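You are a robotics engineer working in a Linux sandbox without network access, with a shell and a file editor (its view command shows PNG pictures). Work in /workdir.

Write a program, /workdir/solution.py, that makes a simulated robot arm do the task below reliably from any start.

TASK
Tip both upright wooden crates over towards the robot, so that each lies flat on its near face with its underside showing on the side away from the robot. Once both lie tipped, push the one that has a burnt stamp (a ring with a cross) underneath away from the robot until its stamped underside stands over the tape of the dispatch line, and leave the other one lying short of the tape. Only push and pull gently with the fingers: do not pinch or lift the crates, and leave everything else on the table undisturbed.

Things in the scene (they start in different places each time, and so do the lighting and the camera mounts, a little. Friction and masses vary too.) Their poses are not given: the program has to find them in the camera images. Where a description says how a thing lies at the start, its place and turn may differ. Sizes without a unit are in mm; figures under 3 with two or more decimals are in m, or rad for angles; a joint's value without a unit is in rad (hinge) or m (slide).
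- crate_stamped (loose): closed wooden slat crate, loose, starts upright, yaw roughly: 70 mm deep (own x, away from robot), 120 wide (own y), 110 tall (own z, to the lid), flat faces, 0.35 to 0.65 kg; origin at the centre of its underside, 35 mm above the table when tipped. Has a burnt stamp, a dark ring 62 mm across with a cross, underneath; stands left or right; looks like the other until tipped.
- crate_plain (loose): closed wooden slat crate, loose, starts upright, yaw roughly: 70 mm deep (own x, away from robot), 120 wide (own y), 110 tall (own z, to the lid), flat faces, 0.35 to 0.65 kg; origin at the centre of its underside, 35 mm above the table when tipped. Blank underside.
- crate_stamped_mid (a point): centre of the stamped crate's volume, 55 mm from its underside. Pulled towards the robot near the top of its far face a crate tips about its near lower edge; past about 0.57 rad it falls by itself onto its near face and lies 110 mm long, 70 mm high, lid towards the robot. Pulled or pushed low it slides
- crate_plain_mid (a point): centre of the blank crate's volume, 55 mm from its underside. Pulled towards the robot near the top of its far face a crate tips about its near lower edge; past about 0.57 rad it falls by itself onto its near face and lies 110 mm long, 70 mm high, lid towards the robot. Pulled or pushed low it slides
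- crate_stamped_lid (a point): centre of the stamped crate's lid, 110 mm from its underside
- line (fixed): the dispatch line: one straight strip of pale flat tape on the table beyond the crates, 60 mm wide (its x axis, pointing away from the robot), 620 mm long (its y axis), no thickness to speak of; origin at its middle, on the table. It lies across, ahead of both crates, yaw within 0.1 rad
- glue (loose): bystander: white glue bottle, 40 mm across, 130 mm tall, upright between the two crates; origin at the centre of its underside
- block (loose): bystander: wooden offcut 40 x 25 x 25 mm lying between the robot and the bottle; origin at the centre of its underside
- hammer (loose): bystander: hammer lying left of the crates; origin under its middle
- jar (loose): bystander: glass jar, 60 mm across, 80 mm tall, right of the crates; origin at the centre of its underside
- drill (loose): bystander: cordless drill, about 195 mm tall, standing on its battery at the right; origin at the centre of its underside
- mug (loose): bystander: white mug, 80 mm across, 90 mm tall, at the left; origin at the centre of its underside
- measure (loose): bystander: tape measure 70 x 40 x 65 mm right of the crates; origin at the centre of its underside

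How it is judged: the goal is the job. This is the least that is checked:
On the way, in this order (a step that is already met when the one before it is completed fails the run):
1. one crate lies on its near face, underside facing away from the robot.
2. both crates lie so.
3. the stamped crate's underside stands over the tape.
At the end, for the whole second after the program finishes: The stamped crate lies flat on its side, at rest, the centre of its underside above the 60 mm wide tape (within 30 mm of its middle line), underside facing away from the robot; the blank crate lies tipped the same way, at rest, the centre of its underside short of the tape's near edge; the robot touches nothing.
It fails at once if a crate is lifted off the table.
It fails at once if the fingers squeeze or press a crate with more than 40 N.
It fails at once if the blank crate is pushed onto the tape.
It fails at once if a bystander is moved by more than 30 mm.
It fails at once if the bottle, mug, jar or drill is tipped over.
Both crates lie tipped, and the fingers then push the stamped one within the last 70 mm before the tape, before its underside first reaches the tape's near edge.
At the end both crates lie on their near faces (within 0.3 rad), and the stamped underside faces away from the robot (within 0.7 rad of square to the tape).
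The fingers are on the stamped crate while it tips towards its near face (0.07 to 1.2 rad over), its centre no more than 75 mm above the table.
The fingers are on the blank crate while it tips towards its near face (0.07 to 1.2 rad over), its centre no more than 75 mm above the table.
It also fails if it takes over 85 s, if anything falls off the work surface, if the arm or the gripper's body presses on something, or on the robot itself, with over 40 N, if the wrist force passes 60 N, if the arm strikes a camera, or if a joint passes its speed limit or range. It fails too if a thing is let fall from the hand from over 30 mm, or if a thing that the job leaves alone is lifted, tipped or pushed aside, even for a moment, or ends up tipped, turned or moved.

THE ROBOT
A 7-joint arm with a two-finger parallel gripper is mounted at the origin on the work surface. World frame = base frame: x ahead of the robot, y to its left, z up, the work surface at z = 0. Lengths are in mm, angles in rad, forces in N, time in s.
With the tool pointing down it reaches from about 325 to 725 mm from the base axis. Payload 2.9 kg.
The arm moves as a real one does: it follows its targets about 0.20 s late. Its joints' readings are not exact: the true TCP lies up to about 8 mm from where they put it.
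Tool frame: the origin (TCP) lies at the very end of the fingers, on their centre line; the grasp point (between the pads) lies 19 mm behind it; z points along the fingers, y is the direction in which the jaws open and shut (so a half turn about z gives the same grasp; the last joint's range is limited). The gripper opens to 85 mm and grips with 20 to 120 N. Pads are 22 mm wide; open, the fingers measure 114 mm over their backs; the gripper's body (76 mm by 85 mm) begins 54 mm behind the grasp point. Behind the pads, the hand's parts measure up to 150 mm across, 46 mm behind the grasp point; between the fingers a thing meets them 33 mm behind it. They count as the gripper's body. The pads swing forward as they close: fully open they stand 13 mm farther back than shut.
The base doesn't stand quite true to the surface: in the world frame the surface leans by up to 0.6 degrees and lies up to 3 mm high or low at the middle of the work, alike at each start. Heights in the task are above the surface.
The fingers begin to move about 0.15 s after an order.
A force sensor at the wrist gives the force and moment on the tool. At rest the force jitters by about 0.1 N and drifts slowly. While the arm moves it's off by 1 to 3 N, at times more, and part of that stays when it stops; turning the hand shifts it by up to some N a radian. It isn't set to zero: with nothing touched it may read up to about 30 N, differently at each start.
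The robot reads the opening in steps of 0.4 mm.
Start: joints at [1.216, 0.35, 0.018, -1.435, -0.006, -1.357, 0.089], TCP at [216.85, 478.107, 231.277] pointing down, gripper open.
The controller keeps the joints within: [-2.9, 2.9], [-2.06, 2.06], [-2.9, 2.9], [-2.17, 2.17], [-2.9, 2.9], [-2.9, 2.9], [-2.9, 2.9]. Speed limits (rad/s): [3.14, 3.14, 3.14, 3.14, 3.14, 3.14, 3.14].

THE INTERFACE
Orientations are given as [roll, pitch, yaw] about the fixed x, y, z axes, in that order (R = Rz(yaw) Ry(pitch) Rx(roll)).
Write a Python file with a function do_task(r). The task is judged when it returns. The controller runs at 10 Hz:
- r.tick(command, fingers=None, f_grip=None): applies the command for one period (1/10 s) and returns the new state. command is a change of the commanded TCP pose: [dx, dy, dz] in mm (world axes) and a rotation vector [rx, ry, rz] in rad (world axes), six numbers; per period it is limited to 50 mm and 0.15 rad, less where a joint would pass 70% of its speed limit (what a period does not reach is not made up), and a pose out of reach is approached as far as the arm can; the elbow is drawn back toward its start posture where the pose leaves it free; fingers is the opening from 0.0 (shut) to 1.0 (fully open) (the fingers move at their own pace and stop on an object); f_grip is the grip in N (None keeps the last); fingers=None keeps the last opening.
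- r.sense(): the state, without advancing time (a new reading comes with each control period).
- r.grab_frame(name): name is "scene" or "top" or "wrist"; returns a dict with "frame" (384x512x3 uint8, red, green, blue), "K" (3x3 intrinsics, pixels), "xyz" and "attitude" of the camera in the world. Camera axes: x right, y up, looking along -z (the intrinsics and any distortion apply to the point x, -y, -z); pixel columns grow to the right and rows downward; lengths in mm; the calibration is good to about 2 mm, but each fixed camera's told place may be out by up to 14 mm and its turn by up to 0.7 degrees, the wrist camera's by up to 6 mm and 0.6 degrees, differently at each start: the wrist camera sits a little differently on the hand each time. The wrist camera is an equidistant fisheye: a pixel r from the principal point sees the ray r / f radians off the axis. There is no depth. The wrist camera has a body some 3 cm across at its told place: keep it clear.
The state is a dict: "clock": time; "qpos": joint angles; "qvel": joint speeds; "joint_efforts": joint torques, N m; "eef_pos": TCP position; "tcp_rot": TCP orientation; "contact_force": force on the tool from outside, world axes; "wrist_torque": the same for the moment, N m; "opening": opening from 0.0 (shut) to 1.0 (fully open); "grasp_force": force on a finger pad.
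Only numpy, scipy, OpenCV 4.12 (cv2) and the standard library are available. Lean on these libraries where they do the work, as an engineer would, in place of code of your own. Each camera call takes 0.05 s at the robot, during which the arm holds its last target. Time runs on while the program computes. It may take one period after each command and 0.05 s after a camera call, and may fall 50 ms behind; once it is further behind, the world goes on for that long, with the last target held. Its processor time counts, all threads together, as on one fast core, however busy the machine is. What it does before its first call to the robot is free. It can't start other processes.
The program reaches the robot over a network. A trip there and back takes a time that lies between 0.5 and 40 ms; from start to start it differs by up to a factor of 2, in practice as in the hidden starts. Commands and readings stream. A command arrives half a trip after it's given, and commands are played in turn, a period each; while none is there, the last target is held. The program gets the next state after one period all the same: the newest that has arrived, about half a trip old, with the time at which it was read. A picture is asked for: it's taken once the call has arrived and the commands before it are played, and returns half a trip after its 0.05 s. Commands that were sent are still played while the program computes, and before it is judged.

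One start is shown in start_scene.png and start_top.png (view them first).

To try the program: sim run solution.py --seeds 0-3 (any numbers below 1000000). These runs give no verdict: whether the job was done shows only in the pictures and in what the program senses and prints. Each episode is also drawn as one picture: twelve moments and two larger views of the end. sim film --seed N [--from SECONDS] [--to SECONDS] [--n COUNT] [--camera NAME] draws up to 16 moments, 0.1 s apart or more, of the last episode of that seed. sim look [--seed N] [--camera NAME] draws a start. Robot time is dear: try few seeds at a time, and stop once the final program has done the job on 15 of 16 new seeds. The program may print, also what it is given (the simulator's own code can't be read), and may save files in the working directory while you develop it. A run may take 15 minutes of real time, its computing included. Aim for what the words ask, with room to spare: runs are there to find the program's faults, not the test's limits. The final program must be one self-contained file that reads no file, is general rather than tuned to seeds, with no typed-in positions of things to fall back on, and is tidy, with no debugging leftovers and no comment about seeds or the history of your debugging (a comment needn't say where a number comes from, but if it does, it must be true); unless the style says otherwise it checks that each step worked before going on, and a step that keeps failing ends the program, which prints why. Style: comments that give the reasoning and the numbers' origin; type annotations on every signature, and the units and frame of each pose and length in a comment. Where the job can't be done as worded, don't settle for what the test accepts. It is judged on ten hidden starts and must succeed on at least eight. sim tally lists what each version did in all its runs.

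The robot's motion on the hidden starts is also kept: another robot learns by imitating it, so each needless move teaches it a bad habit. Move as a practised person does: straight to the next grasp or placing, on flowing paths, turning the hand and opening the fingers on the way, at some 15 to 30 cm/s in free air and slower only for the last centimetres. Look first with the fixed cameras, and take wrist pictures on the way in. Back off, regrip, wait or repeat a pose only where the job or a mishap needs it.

View /workdir/start_scene.png

View /workdir/start_top.png

```bash
cd /workdir; ls -la; sim --help; sim run --help; sim look --help; sim film --help; nproc; python3 -c "import cv2,scipy,numpy;print(cv2.__version__,scipy.__version__,numpy.__version__)"
```

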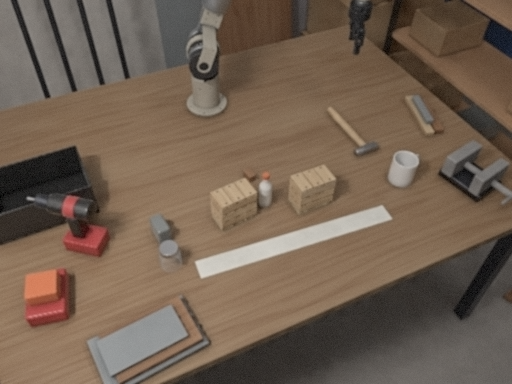

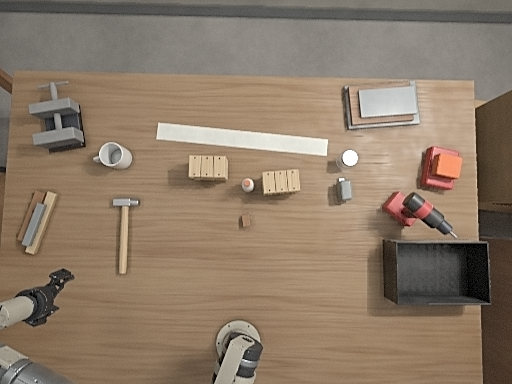

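```text
total 548
drwxr-xr-x  3 agent agent   4096 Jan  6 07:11 .
drwxr-xr-x 23 root  root    4096 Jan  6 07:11 ..
drwxr-xr-x  2 agent agent   4096 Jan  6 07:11 pics
-rw-r--r--  1 agent agent 273253 Jan  1  1970 start_scene.png
-rw-r--r--  1 agent agent 271893 Jan  1  1970 start_top.png
usage: sim [-h] {run,look,film,tally} ...

positional arguments:
  {run,look,film,tally}

options:
  -h, --help            show this help message and exit
usage: sim run [-h] [--seeds SEEDS] [--film] program

positional arguments:
  program

options:
  -h, --help     show this help message and exit
  --seeds SEEDS
  --film
usage: sim look [-h] [--seed SEED] [--camera CAMERA]

options:
  -h, --help       show this help message and exit
  --seed SEED
  --camera CAMERA
usage: sim film [-h] [--seed SEED] [--from START] [--to STOP] [--n N]
                [--camera CAMERA]

options:
  -h, --help       show this help message and exit
  --seed SEED
  --from START
  --to STOP
  --n N
  --camera CAMERA
4
4.12.0 1.16.1 2.3.5
```

```bash
cd /workdir; mkdir -p dev; cat > dev/probe.py <<'E'
import numpy as np, pickle, time, os
def do_task(r):
    s=r.sense(); print(s)
    d={n:r.grab_frame(n) for n in("scene","top","wrist")}
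    for n in d: print(n,{k:v for k,v in d[n].items() if k!='frame'})
    d['s']=s
    pickle.dump(d,open('/workdir/dev/probe_%d.pkl'%int(time.time()*1000),'wb'))
E
sim run dev/probe.py --seeds 0-1; ls dev pics; sim tally
```

```text
seed 0: ran (1.57 s)
  peaks (forces smoothed over 0.04 s; joint_speed as a share of its limit): {'wrist_N': 0.13, 'joint_speed': 0.0}
  printed:
    {'clock': 0.0, 'qpos': array([ 1.22002936e+00,  3.49796330e-01,  2.22764356e-02, -1.43475659e+00,
           -1.14825812e-03, -1.35735415e+00,  9.08371872e-02]), 'qvel': array([ 0.00180489, -0.00159596,  0.00075548,  0.0006025 ,  0.00103071,
            0.00220708, -0.00044577]), 'joint_efforts': array([-2.02506749e-01, -3.51795435e+01, -1.57348552e+00,  1.72879867e+01,
           -1.12919767e+00, -9.53072983e-03,  2.15902236e-02]), 'eef_pos': array([211.51697867, 480.51395168, 230.75921891]), 'tcp_rot': array([-3.13512902e+00,  8.22363790e-04,  1.15039206e+00]), 'contact_force': array([  5.45095672,  10.6480424 , -17.84639802]), 'wrist_torque': array([ 0.24560005, -0.32225351, -0.11878727]), 'grasp_force': 0.0, 'opening': 0.9988875878220139}
    scene {'K': array([[498.33783955,   0.        , 252.18760774],
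           [  0.        , 498.33783955, 193.82056705],
           [  0.        ,   0.        ,   1.        ]]), 'xyz': array([1452.85430317, -535.2259158 , 1216.23825847]), 'attitude': array([ 0.7504429 , -0.00491266,  1.08480148])}
    top {'K': array([[350.62440383,   0.        , 257.57152512],
           [  0.        , 350.62440383, 189.94952847],
           [  0.        ,   0.        ,   1.        ]]), 'xyz': array([ 453.92772207,  -62.3913305 , 1229.40319521]), 'attitude': array([ 8.72813357e-02,  5.84119376e-04, -1.58382538e+00])}
    wrist {'K': array([[297.31863964,   0.        , 255.50280373],
           [  0.        , 297.31863964, 192.73900583],
           [  0.        ,   0.        ,   1.        ]]), 'xyz': array([254.23935907, 543.1950607 , 374.65285012]), 'attitude': array([-0.29923433,  0.00601047, -0.4190782 ])}
seed 1: ran (1.54 s)
  peaks (forces smoothed over 0.04 s; joint_speed as a share of its limit): {'wrist_N': 0.13, 'joint_speed': 0.0}
  printed:
    {'clock': 0.0, 'qpos': array([ 1.22004131e+00,  3.49807285e-01,  2.22597642e-02, -1.43476849e+00,
           -1.14488118e-03, -1.35732253e+00,  9.08135587e-02]), 'qvel': array([ 2.05640203e-03, -9.57209259e-04,  4.03695210e-03,  2.09043948e-03,
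            1.24660597e-03,  9.01526962e-04,  4.69897691e-05]), 'joint_efforts': array([-1.99356577e-01, -3.51561032e+01, -1.56221693e+00,  1.73158897e+01,
           -1.10831737e+00, -5.28021415e-04,  2.12232119e-02]), 'eef_pos': array([211.51906094, 480.51746564, 230.74939586]), 'tcp_rot': array([-3.13513039e+00,  8.13407672e-04,  1.15041115e+00]), 'contact_force': array([  1.63299672, -10.02895243,  -4.59863969]), 'wrist_torque': array([-0.10667831,  0.03487382, -0.12698204]), 'grasp_force': 0.0, 'opening': 0.9988875878220139}
    scene {'K': array([[498.33783955,   0.        , 252.18760774],
           [  0.        , 498.33783955, 193.82056705],
           [  0.        ,   0.        ,   1.        ]]), 'xyz': array([1458.79396003, -554.20730751, 1170.12088104]), 'attitude': array([ 0.76617969, -0.00949299,  1.06847111])}
    top {'K': array([[350.62440383,   0.        , 257.57152512],
           [  0.        , 350.62440383, 189.94952847],
           [  0.        ,   0.        ,   1.        ]]), 'xyz': array([ 426.62866805,  -48.82964395, 1244.32559057]), 'attitude': array([ 0.09738056,  0.0100459 , -1.59067693])}
    wrist {'K': array([[297.31863964,   0.        , 255.50280373],
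           [  0.        , 297.31863964, 192.73900583],
           [  0.        ,   0.        ,   1.        ]]), 'xyz': array([254.2060158 , 543.20943161, 374.63978741]), 'attitude': array([-0.29924829,  0.00603429, -0.41900912])}
2 run
dev:
probe.py
probe_1799219546433.pkl
probe_1799219546667.pkl

pics:
version 1, dev/probe.py: 2 runs, on seeds 0-1; peak wrist force 0 N, highest fall 0 mm, largest shift of a thing to be left alone 0 mm
The program as it stands hasn't run.
```

```bash
cd /workdir; for s in 2 3 4 5; do sim look --seed $s --camera top;  sim look --seed $s --camera scene; done; ls pics; python3 - <<'E'
import pickle,glob,cv2,numpy as np
rows=[]
for f in sorted(glob.glob('dev/probe_*.pkl')):
    d=pickle.load(open(f,'rb'))
    rows.append(np.hstack([d[n]['frame'][...,::-1] for n in("scene","top","wrist")]))
cv2.imwrite('dev/a.png',np.vstack(rows))
E
```

View /workdir/dev/a.png

```text
picture: /workdir/pics/look_1.png
picture: /workdir/pics/look_2.png
picture: /workdir/pics/look_3.png
picture: /workdir/pics/look_4.png
picture: /workdir/pics/look_5.png
picture: /workdir/pics/look_6.png
picture: /workdir/pics/look_7.png
picture: /workdir/pics/look_8.png
look_1.png
look_2.png
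look_3.png
look_4.png
look_5.png
look_6.png
look_7.png
look_8.png
```

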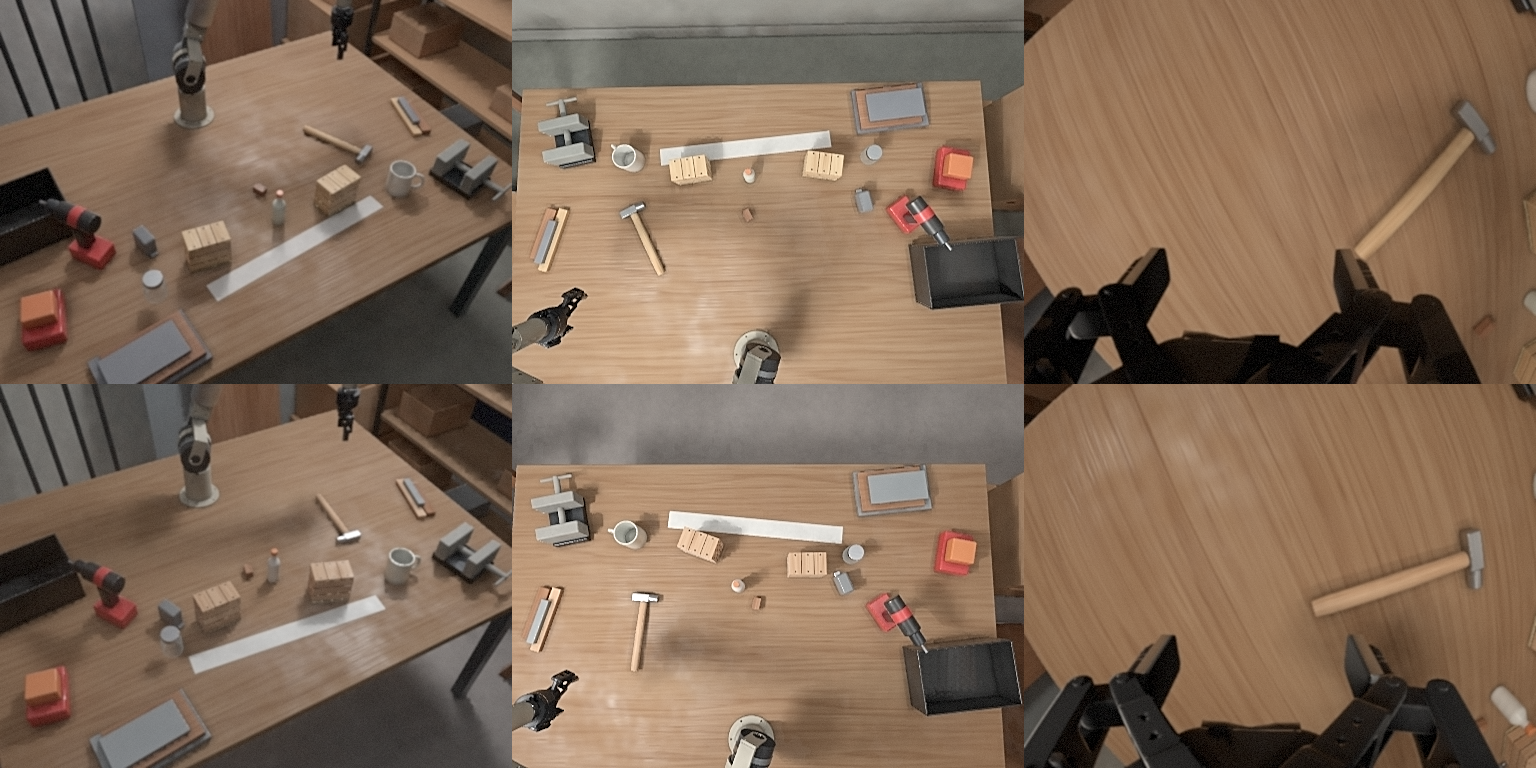

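```bash
cd /workdir; python3 - <<'E'
import cv2,numpy as np,pickle,glob
im=[cv2.imread(f'pics/look_{i}.png') for i in range(1,9)]
print(im[0].shape)
cv2.imwrite('dev/a.png',np.vstack([np.hstack(im[0::2]),np.hstack(im[1::2])]))
rows=[]
for f in sorted(glob.glob('dev/probe_*.pkl')):
    d=pickle.load(open(f,'rb'))
    rows.append(cv2.resize(d['top']['frame'][110:240,110:400,::-1],None,fx=4,fy=4,interpolation=cv2.INTER_CUBIC))
cv2.imwrite('dev/b.png',np.vstack(rows))
E
```

View /workdir/dev/a.png

View /workdir/dev/b.png

```text
(384, 512, 3)
```

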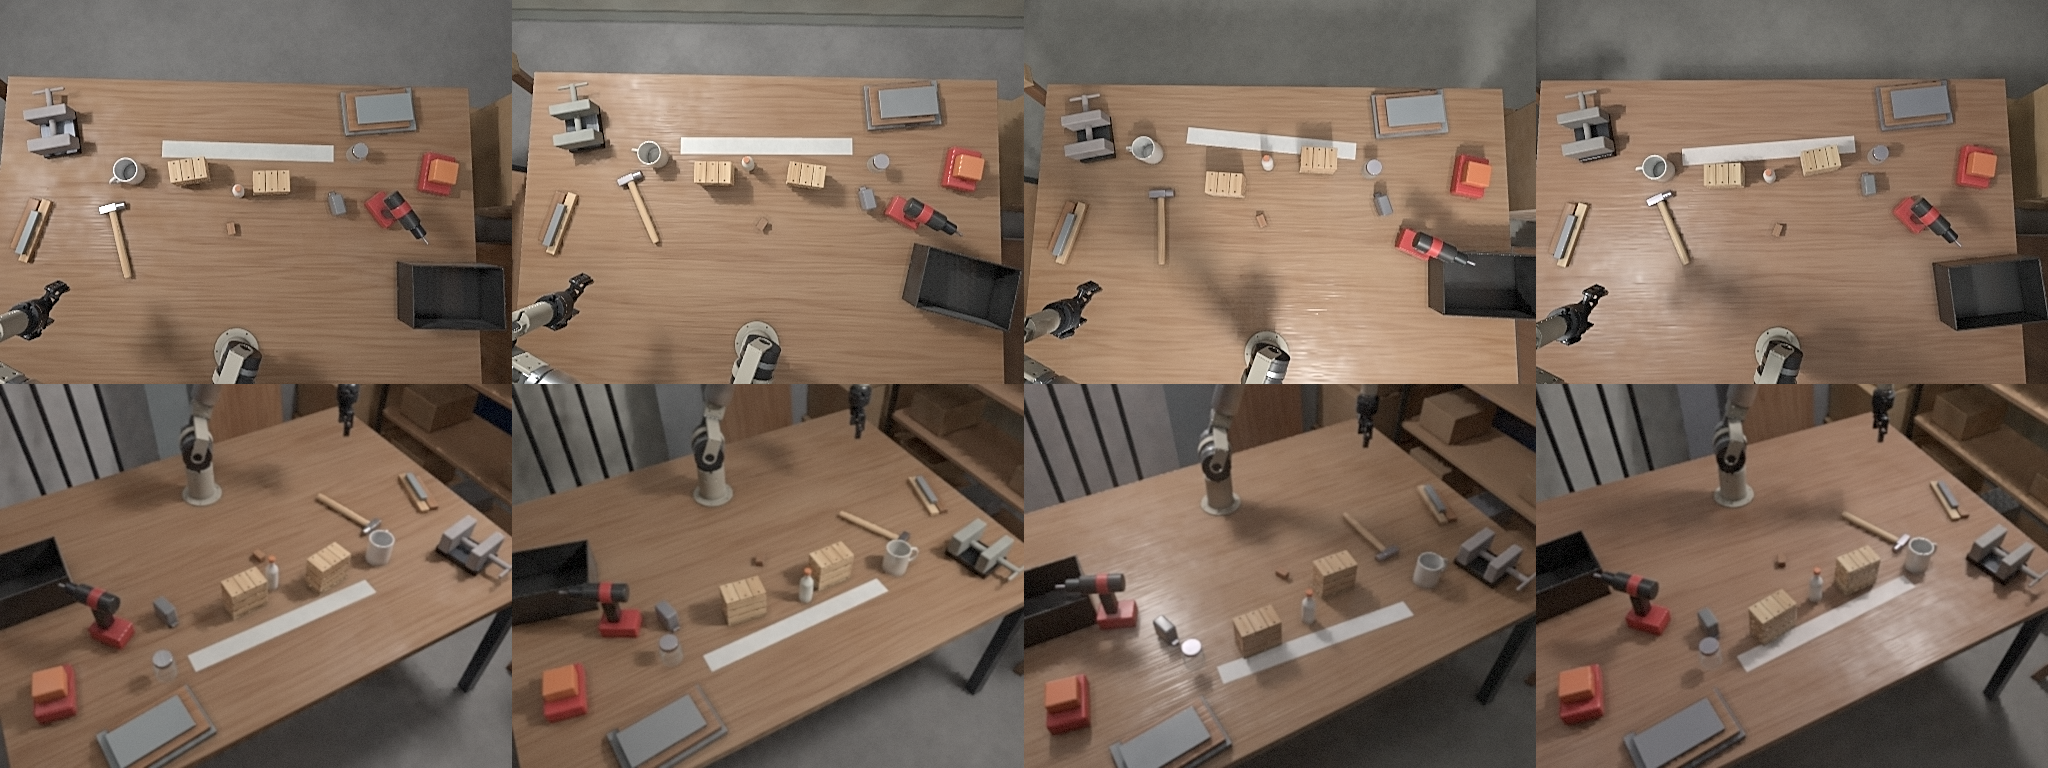

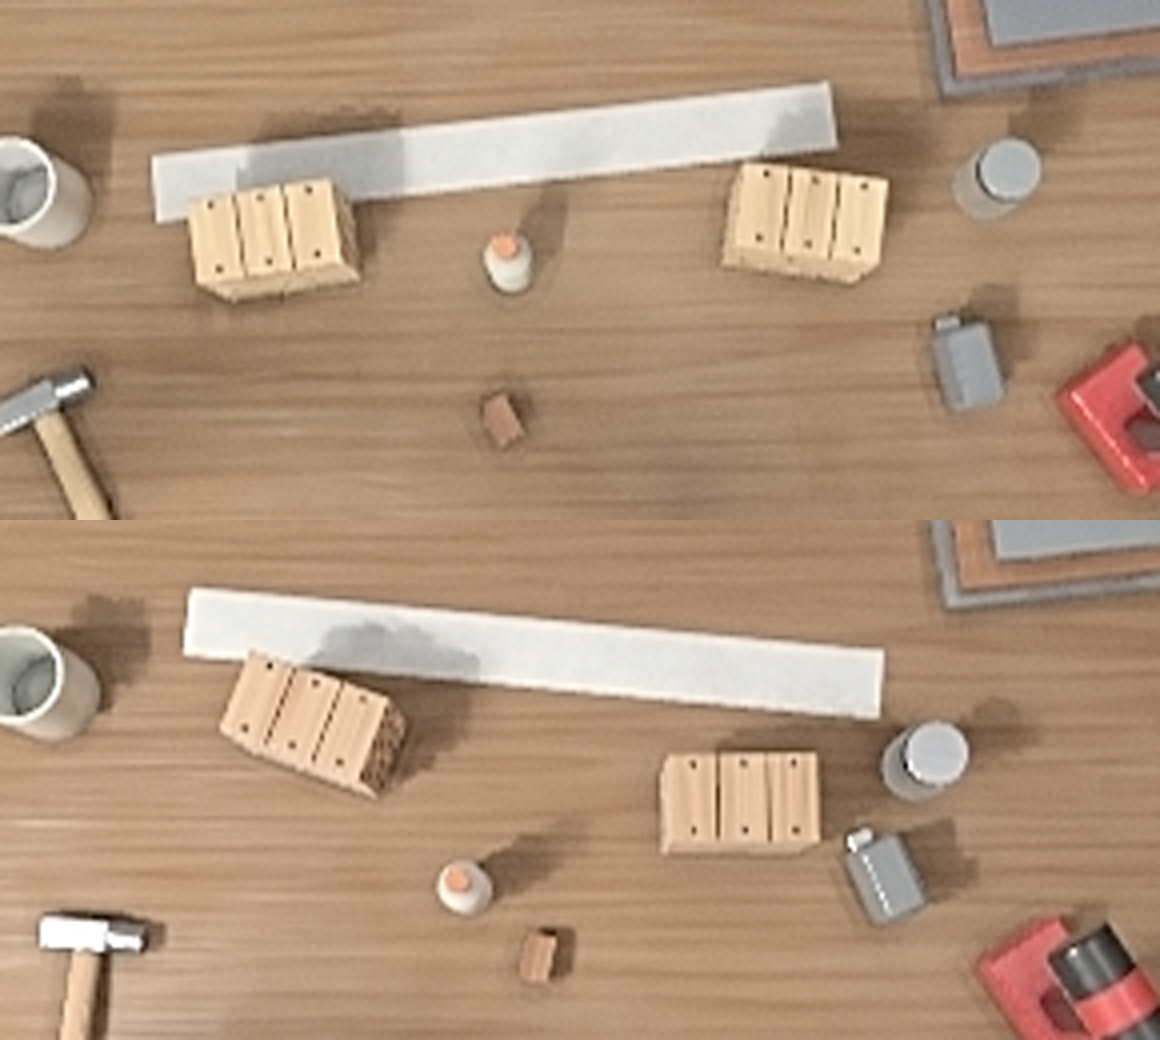

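```bash
cd /workdir; cat > dev/geo.py <<'E'
import numpy as np, cv2
from scipy.spatial.transform import Rotation as Rot
def project(c,P,fish=False):
    R=Rot.from_euler('xyz',c['attitude']).as_matrix()
    p=(P-c['xyz'])@R*np.array([1,-1,-1]);K=c['K']
    if fish:
        r=np.hypot(p[...,0],p[...,1]); s=np.arctan2(r,p[...,2])/np.maximum(r,1e-9)
    else: s=1/p[...,2]
    return p[...,:2]*s[...,None]*K[0,0]+K[:2,2]
def rect(c,z,x0,x1,y0,y1,res,fish=False):
    X,Y=np.meshgrid(np.arange(x1,x0,-res),np.arange(y1,y0,-res),indexing='ij')
    uv=project(c,np.stack([X,Y,np.full_like(X,z)],-1),fish).astype('f4')
    return cv2.remap(c['frame'],uv[...,0],uv[...,1],cv2.INTER_CUBIC)
E
python3 - <<'E'
import sys;sys.path.insert(0,'dev')
from geo import *
import pickle,glob
rows=[]
for f in sorted(glob.glob('dev/probe_*.pkl')):
    d=pickle.load(open(f,'rb'))
    for n in('top','scene'):
        rows.append(np.hstack([rect(d[n],z,450.,800.,-400.,400.,1.) for z in(110,0)])[...,::-1])
cv2.imwrite('dev/a.png',np.vstack(rows))
E
```

View /workdir/dev/a.png

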